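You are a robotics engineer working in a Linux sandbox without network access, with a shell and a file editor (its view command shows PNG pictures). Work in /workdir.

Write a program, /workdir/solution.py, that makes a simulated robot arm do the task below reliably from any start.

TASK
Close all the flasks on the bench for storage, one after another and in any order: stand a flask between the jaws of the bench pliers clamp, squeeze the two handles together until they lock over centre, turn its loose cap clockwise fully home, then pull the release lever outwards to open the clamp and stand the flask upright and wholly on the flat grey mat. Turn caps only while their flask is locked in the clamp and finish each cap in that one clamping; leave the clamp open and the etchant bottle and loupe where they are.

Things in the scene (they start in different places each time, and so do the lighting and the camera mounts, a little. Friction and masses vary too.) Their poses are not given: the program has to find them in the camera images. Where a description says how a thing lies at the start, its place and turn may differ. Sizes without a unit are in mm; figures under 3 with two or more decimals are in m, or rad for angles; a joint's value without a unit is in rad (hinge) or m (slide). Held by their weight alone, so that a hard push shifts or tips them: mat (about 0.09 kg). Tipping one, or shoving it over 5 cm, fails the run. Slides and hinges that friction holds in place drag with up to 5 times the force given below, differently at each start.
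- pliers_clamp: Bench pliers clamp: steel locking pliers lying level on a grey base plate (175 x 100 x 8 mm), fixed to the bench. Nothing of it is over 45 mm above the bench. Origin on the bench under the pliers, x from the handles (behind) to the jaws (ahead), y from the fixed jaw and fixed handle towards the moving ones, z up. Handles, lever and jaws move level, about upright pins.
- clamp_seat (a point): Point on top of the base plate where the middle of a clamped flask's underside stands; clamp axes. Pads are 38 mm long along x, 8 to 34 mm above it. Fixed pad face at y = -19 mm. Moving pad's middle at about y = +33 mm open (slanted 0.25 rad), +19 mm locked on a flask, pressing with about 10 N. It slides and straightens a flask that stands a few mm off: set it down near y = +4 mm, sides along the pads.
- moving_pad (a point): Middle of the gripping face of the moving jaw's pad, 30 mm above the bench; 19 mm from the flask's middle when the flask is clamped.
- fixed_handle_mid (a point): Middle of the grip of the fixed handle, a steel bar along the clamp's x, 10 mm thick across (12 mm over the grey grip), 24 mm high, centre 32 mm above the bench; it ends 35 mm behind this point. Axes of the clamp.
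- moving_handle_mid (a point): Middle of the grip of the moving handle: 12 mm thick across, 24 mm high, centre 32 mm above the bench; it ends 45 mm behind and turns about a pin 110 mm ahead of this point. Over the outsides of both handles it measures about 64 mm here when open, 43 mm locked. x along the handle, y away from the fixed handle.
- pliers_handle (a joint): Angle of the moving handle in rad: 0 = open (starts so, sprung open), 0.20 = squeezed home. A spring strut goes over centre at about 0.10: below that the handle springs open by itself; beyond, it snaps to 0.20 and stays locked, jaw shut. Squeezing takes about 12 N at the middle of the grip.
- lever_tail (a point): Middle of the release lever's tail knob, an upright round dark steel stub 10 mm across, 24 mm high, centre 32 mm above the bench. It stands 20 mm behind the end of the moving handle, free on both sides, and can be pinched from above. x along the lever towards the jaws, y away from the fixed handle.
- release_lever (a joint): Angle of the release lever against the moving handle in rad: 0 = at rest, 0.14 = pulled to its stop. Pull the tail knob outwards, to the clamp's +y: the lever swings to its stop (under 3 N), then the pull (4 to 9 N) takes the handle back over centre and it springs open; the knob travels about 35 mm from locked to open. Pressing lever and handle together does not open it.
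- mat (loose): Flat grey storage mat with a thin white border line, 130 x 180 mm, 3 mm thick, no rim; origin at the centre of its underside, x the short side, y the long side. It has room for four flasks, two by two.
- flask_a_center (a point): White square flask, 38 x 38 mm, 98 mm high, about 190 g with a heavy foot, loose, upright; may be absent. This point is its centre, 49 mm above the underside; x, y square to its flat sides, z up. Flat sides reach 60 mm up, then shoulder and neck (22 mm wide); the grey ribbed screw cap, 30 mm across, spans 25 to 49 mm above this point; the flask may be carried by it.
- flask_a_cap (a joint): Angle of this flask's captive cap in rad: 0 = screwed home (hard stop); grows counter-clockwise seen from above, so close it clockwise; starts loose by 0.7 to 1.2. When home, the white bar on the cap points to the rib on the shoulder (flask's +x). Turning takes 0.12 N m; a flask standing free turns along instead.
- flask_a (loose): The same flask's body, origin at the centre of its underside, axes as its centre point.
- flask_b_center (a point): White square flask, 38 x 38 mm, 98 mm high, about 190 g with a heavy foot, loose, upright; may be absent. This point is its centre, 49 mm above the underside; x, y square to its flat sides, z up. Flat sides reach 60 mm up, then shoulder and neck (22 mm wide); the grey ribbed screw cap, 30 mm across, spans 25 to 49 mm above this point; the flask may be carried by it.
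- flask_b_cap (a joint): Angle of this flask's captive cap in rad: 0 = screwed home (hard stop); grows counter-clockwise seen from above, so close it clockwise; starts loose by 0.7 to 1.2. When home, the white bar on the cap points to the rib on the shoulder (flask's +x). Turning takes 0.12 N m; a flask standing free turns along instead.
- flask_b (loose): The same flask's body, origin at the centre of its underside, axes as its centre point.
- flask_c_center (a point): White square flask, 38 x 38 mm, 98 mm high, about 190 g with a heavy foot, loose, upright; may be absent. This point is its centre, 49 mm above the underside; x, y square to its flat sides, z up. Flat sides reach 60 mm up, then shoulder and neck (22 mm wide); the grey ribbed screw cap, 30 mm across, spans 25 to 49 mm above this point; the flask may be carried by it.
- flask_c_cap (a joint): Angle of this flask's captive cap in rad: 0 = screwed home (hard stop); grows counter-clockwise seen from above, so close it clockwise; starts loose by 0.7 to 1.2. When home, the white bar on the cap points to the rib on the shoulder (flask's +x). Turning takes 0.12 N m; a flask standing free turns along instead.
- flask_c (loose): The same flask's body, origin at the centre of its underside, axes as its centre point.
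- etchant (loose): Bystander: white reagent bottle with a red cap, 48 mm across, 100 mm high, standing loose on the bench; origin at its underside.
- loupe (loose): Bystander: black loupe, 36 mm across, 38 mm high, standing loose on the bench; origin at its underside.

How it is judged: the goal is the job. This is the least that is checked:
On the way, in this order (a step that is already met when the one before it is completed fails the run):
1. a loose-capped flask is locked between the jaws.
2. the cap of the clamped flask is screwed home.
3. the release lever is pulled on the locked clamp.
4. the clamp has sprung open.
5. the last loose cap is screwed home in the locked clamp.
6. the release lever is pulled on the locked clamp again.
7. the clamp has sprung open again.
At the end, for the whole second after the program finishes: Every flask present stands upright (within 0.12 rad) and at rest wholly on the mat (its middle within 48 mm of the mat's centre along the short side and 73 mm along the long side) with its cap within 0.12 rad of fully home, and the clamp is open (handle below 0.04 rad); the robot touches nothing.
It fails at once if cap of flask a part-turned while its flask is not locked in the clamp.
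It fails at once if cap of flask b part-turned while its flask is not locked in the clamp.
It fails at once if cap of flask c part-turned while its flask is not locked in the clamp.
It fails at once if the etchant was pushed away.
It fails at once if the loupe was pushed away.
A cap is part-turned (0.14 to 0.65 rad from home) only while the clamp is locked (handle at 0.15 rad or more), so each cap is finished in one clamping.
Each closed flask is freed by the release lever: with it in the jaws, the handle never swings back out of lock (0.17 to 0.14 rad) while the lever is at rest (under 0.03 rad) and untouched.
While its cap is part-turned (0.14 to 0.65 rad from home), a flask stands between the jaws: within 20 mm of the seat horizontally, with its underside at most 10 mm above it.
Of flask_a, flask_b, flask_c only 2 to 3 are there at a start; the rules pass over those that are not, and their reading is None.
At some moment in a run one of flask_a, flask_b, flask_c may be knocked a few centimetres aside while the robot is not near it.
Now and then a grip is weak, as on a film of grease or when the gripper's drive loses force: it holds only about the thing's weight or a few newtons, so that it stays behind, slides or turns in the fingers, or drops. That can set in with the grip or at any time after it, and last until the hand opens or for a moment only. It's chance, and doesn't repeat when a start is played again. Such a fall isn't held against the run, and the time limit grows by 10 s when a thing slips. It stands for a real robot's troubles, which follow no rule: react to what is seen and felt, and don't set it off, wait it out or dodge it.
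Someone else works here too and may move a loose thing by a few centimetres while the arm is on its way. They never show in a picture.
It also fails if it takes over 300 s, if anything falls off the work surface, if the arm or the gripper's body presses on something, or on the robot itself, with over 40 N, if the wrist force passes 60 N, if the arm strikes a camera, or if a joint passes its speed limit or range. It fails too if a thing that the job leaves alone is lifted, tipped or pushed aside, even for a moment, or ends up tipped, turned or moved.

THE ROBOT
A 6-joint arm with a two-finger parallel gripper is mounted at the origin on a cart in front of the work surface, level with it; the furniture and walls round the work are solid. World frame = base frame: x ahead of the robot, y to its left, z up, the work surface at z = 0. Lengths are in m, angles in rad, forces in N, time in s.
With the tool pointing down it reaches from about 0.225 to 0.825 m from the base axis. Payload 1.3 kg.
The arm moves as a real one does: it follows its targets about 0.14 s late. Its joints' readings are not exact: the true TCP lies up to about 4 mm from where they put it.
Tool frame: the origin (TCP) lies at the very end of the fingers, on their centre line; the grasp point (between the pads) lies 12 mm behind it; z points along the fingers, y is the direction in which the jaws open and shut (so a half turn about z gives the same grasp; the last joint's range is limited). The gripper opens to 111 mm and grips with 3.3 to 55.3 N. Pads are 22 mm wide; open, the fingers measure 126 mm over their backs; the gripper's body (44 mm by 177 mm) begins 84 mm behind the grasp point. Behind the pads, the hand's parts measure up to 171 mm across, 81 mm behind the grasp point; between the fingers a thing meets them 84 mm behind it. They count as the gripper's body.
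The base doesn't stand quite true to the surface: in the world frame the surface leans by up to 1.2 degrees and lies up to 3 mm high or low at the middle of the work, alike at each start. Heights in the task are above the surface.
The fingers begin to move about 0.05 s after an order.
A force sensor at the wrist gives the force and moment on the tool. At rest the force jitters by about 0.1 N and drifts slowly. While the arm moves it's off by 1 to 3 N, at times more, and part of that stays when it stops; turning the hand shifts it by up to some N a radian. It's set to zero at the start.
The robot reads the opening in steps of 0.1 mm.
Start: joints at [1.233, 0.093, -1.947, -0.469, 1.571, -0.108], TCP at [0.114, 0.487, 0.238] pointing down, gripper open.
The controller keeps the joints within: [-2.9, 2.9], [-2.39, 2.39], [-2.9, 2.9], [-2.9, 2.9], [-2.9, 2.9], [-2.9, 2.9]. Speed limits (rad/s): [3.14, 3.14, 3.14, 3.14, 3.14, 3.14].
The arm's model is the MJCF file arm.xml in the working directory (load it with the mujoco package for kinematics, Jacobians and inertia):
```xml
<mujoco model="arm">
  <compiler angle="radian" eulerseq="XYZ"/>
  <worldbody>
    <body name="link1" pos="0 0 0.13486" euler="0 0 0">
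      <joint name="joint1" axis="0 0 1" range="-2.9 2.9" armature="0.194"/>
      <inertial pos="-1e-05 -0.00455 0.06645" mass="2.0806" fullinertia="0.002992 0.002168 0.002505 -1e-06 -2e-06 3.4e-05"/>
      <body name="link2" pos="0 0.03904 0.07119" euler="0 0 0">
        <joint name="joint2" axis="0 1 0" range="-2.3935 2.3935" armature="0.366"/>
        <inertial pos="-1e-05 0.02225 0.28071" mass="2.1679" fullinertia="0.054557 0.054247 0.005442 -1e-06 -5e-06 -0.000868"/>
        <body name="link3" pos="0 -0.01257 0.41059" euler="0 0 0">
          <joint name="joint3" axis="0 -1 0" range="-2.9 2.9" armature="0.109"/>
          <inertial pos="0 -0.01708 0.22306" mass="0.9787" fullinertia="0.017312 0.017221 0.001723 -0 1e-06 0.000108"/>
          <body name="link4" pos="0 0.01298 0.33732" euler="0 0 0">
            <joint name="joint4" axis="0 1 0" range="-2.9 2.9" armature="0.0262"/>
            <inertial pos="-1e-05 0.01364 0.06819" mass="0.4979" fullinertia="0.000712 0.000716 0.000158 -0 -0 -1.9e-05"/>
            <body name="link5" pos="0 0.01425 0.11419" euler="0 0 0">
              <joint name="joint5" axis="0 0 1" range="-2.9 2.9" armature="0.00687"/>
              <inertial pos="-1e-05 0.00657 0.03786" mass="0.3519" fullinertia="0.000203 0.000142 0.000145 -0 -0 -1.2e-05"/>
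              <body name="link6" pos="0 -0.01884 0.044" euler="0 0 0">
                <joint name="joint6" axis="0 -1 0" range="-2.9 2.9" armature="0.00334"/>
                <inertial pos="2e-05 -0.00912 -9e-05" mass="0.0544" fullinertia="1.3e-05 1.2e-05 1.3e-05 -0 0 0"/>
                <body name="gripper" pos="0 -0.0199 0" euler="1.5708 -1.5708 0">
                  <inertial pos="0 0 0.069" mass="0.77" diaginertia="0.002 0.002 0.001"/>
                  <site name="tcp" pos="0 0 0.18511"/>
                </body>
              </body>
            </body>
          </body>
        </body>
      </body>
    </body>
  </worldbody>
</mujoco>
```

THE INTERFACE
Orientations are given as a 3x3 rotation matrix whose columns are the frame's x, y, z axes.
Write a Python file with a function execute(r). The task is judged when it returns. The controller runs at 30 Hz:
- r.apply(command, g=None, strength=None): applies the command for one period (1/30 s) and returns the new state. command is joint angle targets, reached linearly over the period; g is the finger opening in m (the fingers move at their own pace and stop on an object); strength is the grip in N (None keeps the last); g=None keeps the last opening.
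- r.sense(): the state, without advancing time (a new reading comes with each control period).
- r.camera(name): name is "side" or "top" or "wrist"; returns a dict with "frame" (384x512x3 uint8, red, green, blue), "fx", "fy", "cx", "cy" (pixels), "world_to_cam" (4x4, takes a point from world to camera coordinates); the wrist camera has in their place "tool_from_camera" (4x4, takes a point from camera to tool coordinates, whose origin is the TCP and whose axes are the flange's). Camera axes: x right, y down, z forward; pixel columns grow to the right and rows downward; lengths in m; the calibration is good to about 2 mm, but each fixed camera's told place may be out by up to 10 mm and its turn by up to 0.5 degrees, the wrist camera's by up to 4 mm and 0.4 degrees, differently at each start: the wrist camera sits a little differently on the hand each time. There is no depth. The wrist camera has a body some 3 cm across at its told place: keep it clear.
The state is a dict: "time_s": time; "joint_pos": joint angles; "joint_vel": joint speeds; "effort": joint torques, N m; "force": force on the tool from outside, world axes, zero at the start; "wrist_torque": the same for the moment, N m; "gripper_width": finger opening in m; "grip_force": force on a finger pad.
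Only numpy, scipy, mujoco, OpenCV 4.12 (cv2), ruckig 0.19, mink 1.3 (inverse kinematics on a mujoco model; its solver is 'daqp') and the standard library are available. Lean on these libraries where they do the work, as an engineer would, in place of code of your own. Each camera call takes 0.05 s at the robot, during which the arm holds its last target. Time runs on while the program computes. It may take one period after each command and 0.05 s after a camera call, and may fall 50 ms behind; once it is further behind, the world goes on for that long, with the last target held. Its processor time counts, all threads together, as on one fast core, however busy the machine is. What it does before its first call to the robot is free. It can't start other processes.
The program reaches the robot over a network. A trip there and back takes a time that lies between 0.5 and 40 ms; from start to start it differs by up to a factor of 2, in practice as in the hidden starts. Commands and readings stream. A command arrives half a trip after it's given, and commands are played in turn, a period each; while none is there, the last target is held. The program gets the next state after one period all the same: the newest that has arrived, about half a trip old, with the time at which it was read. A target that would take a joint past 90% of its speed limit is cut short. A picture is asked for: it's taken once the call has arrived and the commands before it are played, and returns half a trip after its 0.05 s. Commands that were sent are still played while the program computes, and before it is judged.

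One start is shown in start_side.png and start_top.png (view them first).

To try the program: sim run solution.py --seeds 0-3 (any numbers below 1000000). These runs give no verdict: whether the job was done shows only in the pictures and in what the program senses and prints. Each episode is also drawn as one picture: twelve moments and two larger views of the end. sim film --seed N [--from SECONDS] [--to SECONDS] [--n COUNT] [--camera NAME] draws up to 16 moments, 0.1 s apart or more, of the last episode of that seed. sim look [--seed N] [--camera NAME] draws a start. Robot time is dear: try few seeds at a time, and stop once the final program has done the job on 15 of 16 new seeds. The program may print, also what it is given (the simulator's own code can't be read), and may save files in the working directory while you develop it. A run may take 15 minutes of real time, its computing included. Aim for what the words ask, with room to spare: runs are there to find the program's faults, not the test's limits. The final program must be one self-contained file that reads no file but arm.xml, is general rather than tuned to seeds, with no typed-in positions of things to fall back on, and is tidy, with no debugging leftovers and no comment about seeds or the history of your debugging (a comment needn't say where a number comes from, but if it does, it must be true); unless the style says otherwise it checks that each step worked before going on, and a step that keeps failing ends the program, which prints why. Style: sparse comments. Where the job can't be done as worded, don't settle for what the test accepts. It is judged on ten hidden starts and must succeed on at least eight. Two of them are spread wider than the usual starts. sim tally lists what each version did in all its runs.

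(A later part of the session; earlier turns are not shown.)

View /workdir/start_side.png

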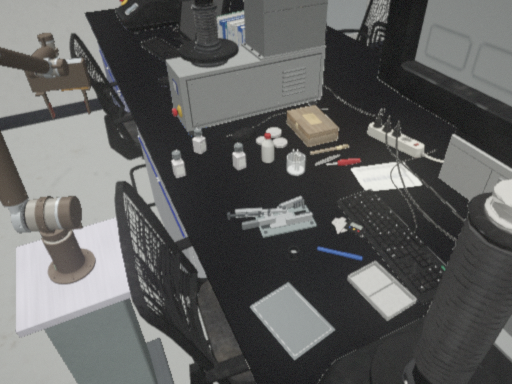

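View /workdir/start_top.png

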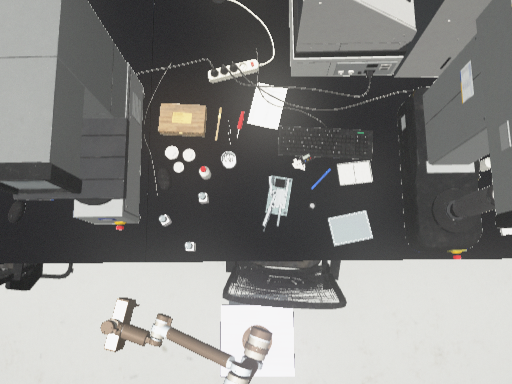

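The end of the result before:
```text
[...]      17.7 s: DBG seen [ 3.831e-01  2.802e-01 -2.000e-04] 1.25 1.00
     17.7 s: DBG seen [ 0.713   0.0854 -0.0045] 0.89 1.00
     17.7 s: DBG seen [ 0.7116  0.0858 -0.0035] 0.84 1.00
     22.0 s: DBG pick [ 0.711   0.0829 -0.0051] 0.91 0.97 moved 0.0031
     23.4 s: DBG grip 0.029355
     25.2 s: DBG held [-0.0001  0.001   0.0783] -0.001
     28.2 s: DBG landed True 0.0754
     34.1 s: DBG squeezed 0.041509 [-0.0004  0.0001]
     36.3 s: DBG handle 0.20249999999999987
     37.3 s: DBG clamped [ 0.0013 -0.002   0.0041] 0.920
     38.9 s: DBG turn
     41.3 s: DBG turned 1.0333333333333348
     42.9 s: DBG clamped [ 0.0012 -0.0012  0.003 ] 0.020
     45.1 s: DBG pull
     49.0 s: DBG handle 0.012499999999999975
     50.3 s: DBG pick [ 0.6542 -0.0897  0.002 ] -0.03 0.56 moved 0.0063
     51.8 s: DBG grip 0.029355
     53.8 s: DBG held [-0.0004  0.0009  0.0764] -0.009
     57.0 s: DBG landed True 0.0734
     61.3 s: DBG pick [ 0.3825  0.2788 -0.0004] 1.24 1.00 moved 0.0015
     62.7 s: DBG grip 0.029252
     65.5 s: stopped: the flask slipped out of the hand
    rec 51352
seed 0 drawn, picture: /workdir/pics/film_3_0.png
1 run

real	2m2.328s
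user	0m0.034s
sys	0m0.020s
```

```bash
cd /workdir; cat > show.py <<'E'
import sys,pickle,cv2,numpy as np
S,L=pickle.load(open(f'd/{sys.argv[1]}.pkl','rb'));a,b=map(float,sys.argv[2:4])
I=[cv2.putText(s['frame'][...,::-1].copy(),'%d: %.1f'%(i,s['t']),(5,375),0,.7,(0,255,255),2) for i,s in enumerate(S) if a<=s['t']<=b][:15]
while len(I)%3:I.append(I[0]*0)
cv2.imwrite('m.png',np.vstack([np.hstack(I[i:i+3]) for i in range(0,len(I),3)]))
E
cat > lg.py <<'E'
import sys,pickle,numpy as np,base
np.set_printoptions(precision=2,suppress=True,linewidth=170)
S,L=pickle.load(open(f'd/{sys.argv[1]}.pkl','rb'));a,b=map(float,sys.argv[2:4])
for q,g,s in [l for l in L if a<=l[2]['time_s']<=b][::int(sys.argv[4])]:
    T=base.fk(s['joint_pos']);C=base.fk(q)
    print('%.2f'%s['time_s'],(T[:3,3]*1e3).round(1),((C-T)[:3,3]*1e3).round(1),'yaw %.3f %.3f'%(np.arctan2(T[1,0],T[0,0]),np.arctan2(C[1,0],C[0,0])),s['force'].round(1),s['wrist_torque'],'w %.1f g %.1f'%(s['gripper_width']*1e3,s['grip_force']))
E
python show.py 51352 21 99; for a in "23 28.3 5" "31.5 34.5 4" "38.5 41.6 3" "45 47 3" "62.3 66 4"; do python lg.py 51352 $a; echo; done
```

View /workdir/m.png

```text
23.02 [711.3  82.9  74. ] [-0.3  0.  -1.2] yaw -0.000 -0.000 [ 0.4 -1.   0.3] [-0.05 -0.   -0.  ] w 56.0 g 0.0
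23.18 [711.4  82.9  73.6] [-0.4  0.  -0.7] yaw -0.000 -0.000 [ 0.3 -1.2 -0. ] [-0.04 -0.01 -0.01] w 48.5 g 0.0
23.35 [711.3  83.   73.3] [-0.3 -0.1 -0.5] yaw -0.000 -0.000 [ 0.7 -0.9  0.4] [-0.   -0.02 -0.01] w 29.4 g 39.9
23.52 [711.3  83.   73.3] [-0.3 -0.1  0.6] yaw -0.000 0.000 [ 0.3 -0.7  0.4] [-0.01  0.02 -0.  ] w 29.4 g 39.9
23.68 [711.   83.   73.3] [ 0.  -0.1 23.8] yaw -0.000 0.000 [ 1.5 -0.6  1.4] [ 0.04 -0.36 -0.02] w 29.4 g 39.9
23.85 [702.5  82.5  82.6] [ 8.5  0.4 46.9] yaw -0.005 0.000 [ 0.7  0.1 -3.8] [-0.01  0.04 -0.01] w 29.4 g 39.9
24.02 [707.2  82.5 115.8] [ 3.8  0.3 20.2] yaw -0.005 0.000 [ 0.5 -0.1 -1.9] [-0.04 -0.09 -0.01] w 29.4 g 39.9
24.18 [707.6  82.3 127.1] [ -1.  -12.1   8.9] yaw 0.003 0.043 [ 0.7 -0.4 -2.2] [ 0.02 -0.05 -0.02] w 29.4 g 39.9
24.35 [706.4  68.3 135.8] [-14.5 -40.3   0.2] yaw 0.062 0.187 [ 1.1  0.2 -0.2] [ 0.09 -0.13 -0.02] w 29.4 g 39.9
24.52 [691.9  25.7 135.3] [-19.6 -54.2   0.7] yaw 0.197 0.378 [-0.1 -2.7 -1.5] [ 0.03 -0.04 -0.01] w 29.4 g 39.9
24.68 [673.9 -30.4 136. ] [-16.3 -40.4  -0. ] yaw 0.376 0.522 [-1.   0.9 -1.9] [-0.03 -0.   -0.  ] w 29.4 g 39.9
24.85 [658.3 -81.9 136.2] [-5.1 -1.5 -0.2] yaw 0.501 0.564 [ 0.2 -4.7 -3.2] [-0.77  0.16  0.01] w 29.4 g 39.9
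25.02 [653.9 -90.2 136.2] [-0.8  6.7 -0.2] yaw 0.550 0.565 [ 0.5 -1.2 -2.6] [-0.04 -0.04 -0.  ] w 29.4 g 39.9
25.18 [653.6 -86.2 136. ] [-0.4  2.7 -0. ] yaw 0.559 0.565 [ 0.2 -0.5 -2.9] [ 0.05 -0.01  0.01] w 29.4 g 39.9
25.43 [653.3 -83.1 136. ] [-0.2  0.6 -0. ] yaw 0.567 0.564 [ 0.4 -0.2 -2.4] [-0.02 -0.01 -0.  ] w 29.4 g 39.9
25.60 [653.7 -79.2 136. ] [-0.6 -3.3 -1. ] yaw 0.569 0.564 [ 0.6 -1.  -2.5] [-0.04  0.   -0.01] w 29.4 g 39.9
25.77 [653.4 -81.1 135.8] [-0.3 -1.4 -8.2] yaw 0.568 0.564 [ 0.5 -0.2 -1.5] [-0.03 -0.   -0.01] w 29.4 g 39.9
25.93 [654.8 -81.2 133.5] [ -1.8  -1.2 -19.3] yaw 0.568 0.564 [ 1.  -0.8 -1. ] [-0.05 -0.07  0.01] w 29.4 g 39.9
26.10 [653.6 -78.8 116.3] [ -0.6  -3.6 -15.5] yaw 0.568 0.564 [ 0.7 -0.6 -1.4] [ 0.    0.   -0.01] w 29.4 g 39.9
26.27 [653.1 -81.4 101.8] [-0.  -1.  -8.3] yaw 0.565 0.564 [ 0.2 -0.3 -3.1] [-0.04 -0.01 -0.  ] w 29.4 g 39.9
26.43 [653.  -82.   94.2] [ 0.  -0.5 -1.7] yaw 0.564 0.564 [ 0.4 -1.  -2.7] [-0.   -0.   -0.01] w 29.4 g 39.9
26.60 [653.3 -82.4  92.9] [-0.2 -0.  -0.5] yaw 0.564 0.564 [ 0.1 -0.6 -2.3] [-0.02  0.   -0.01] w 29.4 g 39.9
26.77 [653.2 -82.5  92.7] [-0.1  0.1 -1. ] yaw 0.564 0.564 [ 0.4 -0.8 -2.7] [-0.02 -0.    0.  ] w 29.4 g 39.9
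26.93 [653.2 -82.5  91.7] [-0.1  0.1 -1.8] yaw 0.564 0.564 [ 0.5 -0.2 -2.6] [-0.02 -0.   -0.  ] w 29.4 g 39.9
27.10 [653.1 -82.5  89.8] [ 0.   0.1 -1.7] yaw 0.564 0.564 [ 1.  -0.2 -2.7] [-0.01 -0.03 -0.01] w 29.4 g 39.9
27.27 [653.1 -82.5  88. ] [ 0.   0.1 -1.7] yaw 0.564 0.564 [ 0.8 -0.1 -2.5] [ 0.   -0.02 -0.01] w 29.4 g 39.9
27.43 [653.1 -82.5  86.1] [ 0.   0.1 -1.8] yaw 0.564 0.564 [ 0.9 -0.3 -2.2] [-0.02 -0.01 -0.01] w 29.4 g 39.9
27.60 [653.1 -82.5  84.3] [ 0.   0.1 -1.8] yaw 0.564 0.564 [ 0.4 -0.1 -2.1] [ 0.01 -0.02  0.  ] w 29.4 g 39.9
27.77 [653.1 -82.5  82.5] [ 0.   0.1 -1.8] yaw 0.564 0.564 [ 0.5 -0.  -2.3] [-0.02 -0.    0.  ] w 29.4 g 39.9
27.93 [653.7 -82.7  81.6] [-0.6  0.3 -2.8] yaw 0.564 0.564 [-0.5 -0.4 -1. ] [0.02 0.04 0.01] w 29.4 g 39.9
28.10 [654.6 -82.9  81.5] [-1.6  0.5 -1.7] yaw 0.564 0.564 [-0.8 -0.2  3.1] [0.09 0.33 0.01] w 29.4 g 40.0
28.27 [654.7 -82.9  81.5] [-1.6  0.5  0.1] yaw 0.564 0.564 [-1.3 -0.   3.2] [0.08 0.32 0.01] w 29.4 g 40.0

31.50 [490.5 -43.5  21.6] [-0.8  0.4 -2.1] yaw -0.174 -0.171 [ 0.4 -0.8  0.1] [-0.04 -0.03 -0.  ] w 84.0 g 0.0
31.63 [490.2 -43.4  20.4] [-0.5  0.4 -1. ] yaw -0.173 -0.171 [ 0.6 -0.9  0.1] [-0.04 -0.01 -0.01] w 84.0 g 0.0
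31.77 [489.9 -43.4  19.9] [-0.4 -0.7 -0.4] yaw -0.172 -0.171 [ 0.8 -0.7  0. ] [-0.04 -0.01 -0.02] w 83.7 g 0.0
31.90 [489.7 -43.4  19.7] [-0.3 -1.3 -0.2] yaw -0.170 -0.171 [ 0.6 -1.1 -0.3] [-0.05 -0.03 -0.02] w 81.1 g 0.0
32.03 [489.6 -43.3  19.5] [-0.2 -1.2 -0.1] yaw -0.169 -0.171 [ 0.9 -1.   0.2] [-0.05 -0.02 -0.03] w 77.9 g 0.0
32.17 [489.6 -43.3  19.5] [-0.1 -1.3 -0. ] yaw -0.169 -0.171 [ 0.8 -0.9  0.2] [-0.05 -0.03 -0.01] w 74.7 g 0.0
32.30 [489.3 -44.3  19.5] [-0.1 -1.3  0. ] yaw -0.169 -0.171 [ 1.6 -1.4 -0.3] [-0.06 -0.03 -0.02] w 71.5 g 0.0
32.43 [489.1 -45.9  19.4] [-0.1 -1.3  0. ] yaw -0.169 -0.171 [ 0.7 -1.5  0.1] [-0.05 -0.03 -0.02] w 68.3 g 0.0
32.57 [488.7 -47.2  19.4] [ 0.  -1.6  0.1] yaw -0.165 -0.171 [-1.  -0.5  2.1] [-0.    0.28 -0.01] w 65.3 g 10.7
32.70 [488.1 -48.8  19.4] [ 0.2 -1.5  0.1] yaw -0.156 -0.171 [-2.6  0.2  5. ] [0.01 0.66 0.12] w 62.1 g 7.6
32.83 [488.  -50.4  19.4] [-0.1 -1.4  0. ] yaw -0.162 -0.171 [-2.3 -0.6  3.2] [-0.    0.46  0.07] w 58.9 g 4.0
32.97 [487.9 -52.   19.3] [-0.4 -1.4  0.1] yaw -0.166 -0.171 [-1.  -1.1  1.7] [-0.03  0.22  0.02] w 55.6 g 1.7
33.10 [487.7 -53.7  19.1] [-0.5 -1.3  0.3] yaw -0.171 -0.171 [ 0.7 -0.6  0.7] [-0.06 -0.03  0.  ] w 52.3 g 0.0
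33.23 [487.2 -55.3  19. ] [-0.3 -1.3  0.4] yaw -0.171 -0.171 [ 1.2 -1.6  0.6] [-0.12 -0.03 -0.01] w 49.1 g 0.0
33.37 [486.9 -56.8  19. ] [-0.2 -1.4  0.5] yaw -0.171 -0.171 [ 1.  -2.1  0.5] [-0.11 -0.03 -0.  ] w 45.9 g 0.0
33.50 [486.6 -58.4  18.9] [0.1 0.1 0.5] yaw -0.172 -0.171 [ 0.9 -1.1  0.4] [-0.1  -0.04  0.01] w 42.7 g 0.0
33.63 [486.5 -58.8  18.9] [0.2 0.5 0.5] yaw -0.172 -0.171 [ 0.4 -0.9  0.9] [-0.02  0.07  0.06] w 41.5 g 35.0
33.77 [486.5 -58.8  18.9] [0.2 0.5 0.5] yaw -0.172 -0.171 [ 0.5 -1.   0.8] [-0.03  0.06  0.04] w 41.5 g 35.0
33.90 [486.5 -58.8  18.9] [0.2 0.5 0.5] yaw -0.172 -0.171 [ 0.5 -1.2  0.9] [-0.01  0.04  0.06] w 41.5 g 35.0
34.03 [486.5 -58.8  18.9] [0.2 0.5 0.5] yaw -0.172 -0.171 [-0. -1.  1.] [-0.02  0.05  0.05] w 41.5 g 35.0
34.17 [486.5 -58.8  18.9] [0.2 0.5 0.5] yaw -0.172 -0.171 [ 0.2 -1.2  0.7] [-0.03  0.04  0.07] w 41.5 g 35.0
34.30 [486.4 -57.8  18.6] [ 0.3 -0.4  0.8] yaw -0.179 -0.171 [ 0.5 -0.9 -0.5] [-0.02 -0.   -0.01] w 49.0 g 0.0
34.43 [486.5 -57.5  18.7] [ 0.2 -0.7  0.8] yaw -0.178 -0.171 [ 0.8 -0.9 -0.3] [-0.05 -0.04 -0.  ] w 59.2 g 0.0

38.50 [653.9 -88.8  84.6] [-0.5 -0.9 -0.5] yaw 0.330 0.329 [ 1.  -0.7  0.1] [-0.01 -0.03 -0.  ] w 56.0 g 0.0
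38.60 [653.7 -89.2  84.5] [-0.3 -0.4 -0.4] yaw 0.330 0.329 [ 0.7 -0.3 -0.3] [-0.02 -0.03 -0.01] w 48.5 g 0.0
38.70 [653.5 -89.5  84.3] [-0.1 -0.1 -0.2] yaw 0.329 0.329 [ 1.  -0.4 -0.3] [-0.02 -0.03 -0.  ] w 33.6 g 0.0
38.80 [653.5 -89.3  84.3] [-0.1 -0.3 -0.2] yaw 0.329 0.329 [ 0.5 -0.1  0.3] [ 0.06  0.08 -0.01] w 29.1 g 55.0
38.90 [653.5 -89.4  84.3] [-0.1 -0.3 -0.2] yaw 0.329 0.309 [ 0.4 -0.3  0.7] [ 0.08  0.12 -0.02] w 29.1 g 55.0
39.00 [653.5 -89.4  84.3] [-0.1 -0.3 -0.2] yaw 0.325 0.249 [ 0.1 -0.3  0.7] [0.05 0.11 0.27] w 29.1 g 55.0
39.10 [653.5 -89.3  84.3] [-0.1 -0.3 -0.2] yaw 0.286 0.189 [-0.3  0.5  0.8] [0.07 0.12 0.33] w 29.1 g 55.0
39.20 [653.5 -89.3  84.3] [-0.2 -0.2 -0.2] yaw 0.232 0.129 [-0.8  0.1 -0.1] [0.04 0.14 0.33] w 29.1 g 55.0
39.30 [653.5 -89.3  84.3] [-0.2 -0.2 -0.2] yaw 0.174 0.069 [-0.1 -0.5  0.6] [0.04 0.16 0.32] w 29.1 g 55.0
39.40 [653.5 -89.3  84.3] [-0.2 -0.2 -0.2] yaw 0.114 0.009 [ 0.  -0.9  1.3] [0.03 0.15 0.32] w 29.1 g 55.0
39.50 [653.4 -89.3  84.3] [-0.3 -0.2 -0.2] yaw 0.055 -0.051 [-0.9 -0.2  0.6] [0.04 0.17 0.33] w 29.1 g 55.0
39.60 [653.4 -89.3  84.3] [-0.3 -0.2 -0.2] yaw -0.005 -0.111 [0.2 0.  1.4] [0.03 0.13 0.32] w 29.1 g 55.0
39.70 [653.4 -89.3  84.3] [-0.3 -0.2 -0.2] yaw -0.065 -0.171 [ 1.3 -0.4  1.3] [-0.    0.13  0.33] w 29.1 g 54.9
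39.80 [653.4 -89.3  84.3] [-0.3 -0.2 -0.2] yaw -0.125 -0.231 [-0.7 -0.8  0.6] [-0.01  0.14  0.32] w 29.1 g 54.9
39.90 [653.4 -89.3  84.3] [-0.3 -0.2 -0.2] yaw -0.185 -0.291 [ 1.  -0.4  1.5] [-0.    0.16  0.33] w 29.1 g 54.9
40.00 [653.4 -89.3  84.3] [-0.3 -0.1 -0.2] yaw -0.245 -0.351 [0.5 0.2 1. ] [-0.01  0.16  0.32] w 29.1 g 54.9
40.10 [653.4 -89.3  84.3] [-0.3 -0.1 -0.2] yaw -0.305 -0.411 [-0.5 -0.8  1.3] [-0.03  0.19  0.32] w 29.1 g 54.9
40.20 [653.4 -89.3  84.3] [-0.3 -0.1 -0.2] yaw -0.365 -0.471 [ 0.6 -0.4  2. ] [-0.03  0.21  0.32] w 29.1 g 54.9
40.30 [653.4 -89.3  84.3] [-0.3 -0.1 -0.2] yaw -0.425 -0.505 [-0.3  0.5  1.5] [-0.02  0.22  0.31] w 29.1 g 54.9
40.40 [653.4 -89.3  84.3] [-0.4 -0.1 -0.2] yaw -0.470 -0.525 [ 0.2 -0.3  2. ] [-0.02  0.23  0.32] w 29.1 g 54.9
40.50 [653.3 -89.3  84.3] [-0.3 -0.1 -0.2] yaw -0.501 -0.545 [ 0.8 -0.7  1.9] [-0.02  0.23  0.34] w 29.1 g 54.9
40.60 [653.3 -89.3  84.3] [-0.3 -0.1 -0.2] yaw -0.526 -0.565 [0.7 0.2 1.7] [-0.01  0.19  0.32] w 29.1 g 54.9
40.70 [653.3 -89.3  84.3] [-0.3 -0.1 -0.2] yaw -0.549 -0.585 [ 0.6 -1.   2.5] [-0.02  0.22  0.32] w 29.1 g 54.9
40.80 [653.3 -89.3  84.3] [-0.3 -0.1 -0.2] yaw -0.570 -0.605 [ 0.4 -0.5  2.1] [-0.03  0.21  0.32] w 29.1 g 54.9
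40.90 [653.3 -89.2  84.3] [-0.4 -0.1 -0.2] yaw -0.587 -0.625 [ 0.4 -0.5  2.9] [-0.    0.22  0.52] w 29.1 g 54.9
41.00 [653.4 -89.   84.4] [-0.4 -0.4 -0.3] yaw -0.606 -0.645 [ 0.  -0.7  2.4] [-0.01  0.18  0.6 ] w 29.1 g 54.9
41.10 [653.5 -88.8  84.4] [-0.5 -0.6 -0.3] yaw -0.626 -0.665 [ 0.1 -0.6  3.2] [0.04 0.19 0.72] w 29.1 g 54.9
41.20 [653.6 -88.6  84.5] [-0.6 -0.8 -0.4] yaw -0.646 -0.685 [ 0.4 -0.2  2.7] [0.1  0.15 0.8 ] w 29.1 g 54.9
41.30 [653.6 -88.3  84.5] [-0.6 -1.  -0.4] yaw -0.666 -0.705 [ 0.8 -0.1  2.7] [0.13 0.19 0.9 ] w 29.1 g 54.9
41.40 [653.4 -88.3  84.4] [-0.5 -1.1 -0.3] yaw -0.709 -0.705 [ 1.7  0.6 -0.7] [ 0.04 -0.15  0.02] w 29.8 g 2.4
41.50 [651.2 -92.2  82.4] [1.8 2.8 1.7] yaw -0.713 -0.705 [-0.  -1.3 -1.1] [-0.06  0.02  0.1 ] w 41.3 g 0.0
41.60 [651.2 -94.3  82.9] [1.7 4.9 1.2] yaw -0.725 -0.705 [ 0.8 -1.6 -0.1] [-0.05 -0.02 -0.  ] w 53.6 g 0.0

45.02 [426.9 -30.   36.7] [ -1.9   0.1 -14.3] yaw -0.170 -0.171 [ 1.4 -1.3  0.8] [-0.04 -0.04 -0.01] w 50.0 g 0.0
45.12 [426.8 -29.9  28.9] [-1.8  0.  -7.3] yaw -0.170 -0.171 [ 0.6 -1.4 -0.2] [-0.06 -0.02 -0.02] w 50.0 g 0.0
45.22 [426.4 -29.8  25.1] [-1.4  0.1 -3.4] yaw -0.170 -0.171 [ 0.3 -1.2  0. ] [-0.06 -0.01 -0.01] w 50.0 g 0.0
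45.32 [426.1 -29.8  23.5] [-0.9  0.8 -1.8] yaw -0.170 -0.171 [ 0.8 -0.6 -0.6] [-0.03 -0.02 -0.01] w 50.0 g 0.0
45.42 [425.8 -29.7  22.7] [-0.3  2.4 -1. ] yaw -0.171 -0.171 [ 0.5 -1.3 -0.2] [-0.05 -0.01 -0.02] w 50.0 g 0.0
45.52 [425.7 -28.5  22.2] [ 0.3  4.2 -0.6] yaw -0.171 -0.171 [ 0.5 -1.4 -0.3] [-0.05 -0.02 -0.01] w 50.0 g 0.0
45.62 [425.7 -26.1  21.9] [ 1.   5.9 -0.2] yaw -0.172 -0.171 [ 0.6 -1.4 -0.2] [-0.04 -0.03 -0.01] w 50.0 g 0.0
45.72 [425.8 -22.6  21.6] [1.7 7.3 0.1] yaw -0.171 -0.171 [ 0.8 -0.4 -0.1] [-0.03 -0.02 -0.01] w 50.0 g 0.0
45.82 [425.4 -21.3  21.4] [ 3.1 11.7  0.3] yaw -0.171 -0.171 [ 0.6 -1.8  0.3] [-0.24  0.01  0.01] w 50.1 g 0.8
45.92 [425.7 -20.6  21.3] [ 3.8 16.9  0.4] yaw -0.180 -0.171 [ 0.1 -4.5  0.5] [-0.54  0.06 -0.02] w 50.1 g 0.9
46.02 [427.3 -12.2  21.4] [ 3.2 14.2  0.3] yaw -0.185 -0.171 [ 0.5 -3.3  1.4] [-0.48  0.12 -0.02] w 50.1 g 1.1
46.12 [428.3  -7.4  21.3] [ 3.1 14.6  0.4] yaw -0.181 -0.171 [-0.8 -7.4  1.2] [-1.14  0.15 -0.01] w 50.1 g 2.8
46.22 [429.3  -1.6  21.3] [ 2.8 13.2  0.4] yaw -0.181 -0.171 [-0.7 -6.7  2.1] [-1.05  0.36 -0.06] w 50.1 g 2.7
46.32 [430.7   5.5  21.5] [2.  9.4 0.2] yaw -0.179 -0.171 [-0.7 -4.8  1.2] [-0.67  0.23 -0.04] w 50.1 g 1.6
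46.42 [431.7  14.1  21.2] [1.4 3.  0.4] yaw -0.173 -0.171 [ 1.   0.3 -1.5] [-0.05  0.   -0.01] w 50.1 g 0.0
46.52 [432.   15.8  21.1] [1.3 2.4 0.6] yaw -0.172 -0.171 [ 0.1 -3.  -0.9] [-0.45  0.1  -0.  ] w 50.1 g 0.9
46.62 [432.6  17.7  21.2] [0.7 0.7 0.5] yaw -0.169 -0.171 [ 1.2 -3.4 -1.5] [-0.38 -0.08 -0.  ] w 50.1 g 1.0
46.72 [432.8  18.3  21.2] [0.5 0.1 0.5] yaw -0.168 -0.171 [ 0.9 -3.3 -1.9] [-0.4  -0.09 -0.  ] w 50.1 g 1.0
46.82 [432.8  18.4  21.2] [ 0.5 -0.   0.5] yaw -0.167 -0.171 [ 1.1 -3.2 -2.2] [-0.4  -0.09  0.  ] w 50.1 g 1.0
46.92 [432.9  18.4  21.2] [ 0.2 -1.6  0.5] yaw -0.169 -0.171 [ 1.2 -3.1 -2.2] [-0.38 -0.08 -0.  ] w 50.1 g 1.0

62.32 [383.2 280.5  79.3] [-0.7 -1.7 -1.6] yaw 0.002 -0.000 [ 0.5 -0.8 -0.1] [-0.02 -0.01 -0.01] w 56.0 g 0.0
62.45 [382.7 280.   78.4] [-0.2 -1.2 -0.8] yaw 0.002 -0.000 [ 0.7 -0.4  0.3] [-0.04 -0.   -0.  ] w 48.5 g 0.0
62.58 [382.8 279.3  78.1] [-0.3 -0.5 -0.4] yaw 0.001 -0.000 [ 0.4 -1.4  0.5] [-0.05 -0.01 -0.01] w 29.4 g 40.1
62.72 [382.8 279.1  78.1] [-0.3 -0.4 -0.4] yaw 0.001 -0.000 [ 0.6 -1.1  0.5] [-0.02  0.01  0.  ] w 29.3 g 40.0
62.85 [382.8 279.1  78.1] [-0.3 -0.3  5.6] yaw 0.001 0.000 [ 0.5 -0.9  0.7] [ 0.01  0.01 -0.01] w 29.3 g 40.0
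62.98 [379.4 276.8  78.4] [ 3.1  2.  28.4] yaw -0.000 0.000 [ 0.8 -0.7 -2.9] [ 0.   -0.12  0.  ] w 29.3 g 40.0
63.12 [376.3 275.3  93.4] [ 6.2  3.5 36.5] yaw -0.000 0.000 [ 0.8 -0.7 -2.3] [ 0.02 -0.01 -0.02] w 29.3 g 40.0
63.25 [378.3 276.4 116.3] [ 4.2  2.4 19.7] yaw -0.000 0.000 [ 0.7 -0.7 -2.3] [ 0.01 -0.02 -0.02] w 29.3 g 40.0
63.38 [378.6 276.4 126.5] [4.8 1.3 9.5] yaw -0.000 0.000 [ 0.9 -0.9 -1.9] [-0.02 -0.01 -0.01] w 29.3 g 40.0
63.52 [380.9 276.2 131.2] [ 7.6 -5.5  4.8] yaw 0.001 0.001 [-0.1 -0.5 -1.7] [-0.02  0.   -0.02] w 29.3 g 40.0
63.65 [386.5 271.  133.6] [ 14.  -16.2   2.4] yaw 0.002 0.004 [ 0.7 -0.7 -2.8] [ 0.03  0.02 -0.  ] w 29.3 g 40.0
63.78 [397.9 257.  135.1] [ 22.1 -28.4   0.9] yaw 0.005 0.008 [ 0.8  0.2 -3.2] [ 0.04  0.03 -0.01] w 29.3 g 40.0
63.92 [416.3 233.4 138. ] [ 30.2 -40.3  -2. ] yaw 0.009 0.014 [-1.1  0.4 -2.4] [ 0.01  0.08 -0.  ] w 29.3 g 40.0
64.05 [441.9 200.5 139.7] [ 36.5 -50.1  -3.7] yaw 0.014 0.022 [-0.2 -0.  -0.6] [ 0.02  0.04 -0.01] w 29.3 g 40.0
64.18 [472.6 159.8 139.9] [ 40.8 -56.2  -3.9] yaw 0.021 0.029 [-0.3  1.1 -2.3] [ 0.01  0.02 -0.  ] w 29.3 g 40.0
64.32 [506.8 114.3 140.1] [ 41.9 -58.   -4.1] yaw 0.028 0.037 [-1.6 -1.  -1.7] [-0.    0.01 -0.02] w 29.3 g 40.0
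64.45 [541.8  67.3 140.2] [ 39.8 -55.   -4.2] yaw 0.036 0.045 [ 0.3 -2.1 -3.1] [-0.04  0.   -0.01] w 29.3 g 40.0
64.58 [574.7  22.2 140.3] [ 34.9 -47.4  -4.3] yaw 0.042 0.051 [ 1.7  0.7 -2.1] [-0.04 -0.03 -0.01] w 29.3 g 40.0
64.72 [603.1 -19.3 140.2] [ 27.9 -34.6  -4.2] yaw 0.045 0.056 [ 2.4  0.7 -1.6] [-0.04 -0.07  0.  ] w 29.3 g 40.0
64.85 [624.5 -57.2 140.2] [ 20.4 -15.2  -4.2] yaw 0.043 0.059 [ 2.4 -2.2 -1.7] [-0.36 -0.04 -0.  ] w 29.3 g 40.0
64.98 [639.8 -74.8 140. ] [11.7 -6.6 -4. ] yaw 0.048 0.060 [ 0.6 -0.6 -1.7] [-0.05 -0.03 -0.01] w 29.3 g 40.0
65.12 [647.7 -87.7 139.5] [ 5.4  4.2 -3.5] yaw 0.051 0.061 [ 0.6 -1.5 -2.4] [-0.15 -0.04 -0.01] w 29.3 g 40.0
65.25 [651.3 -86.7 137.7] [ 1.9  3.2 -1.7] yaw 0.056 0.061 [ 0.3 -1.2 -2.3] [-0.03  0.   -0.01] w 29.3 g 40.0
65.38 [653.  -82.2 136.7] [ 0.2 -1.3 -0.7] yaw 0.060 0.061 [ 0.8  0.2 -1.9] [ 0.09 -0.04 -0.01] w 29.3 g 40.0
```

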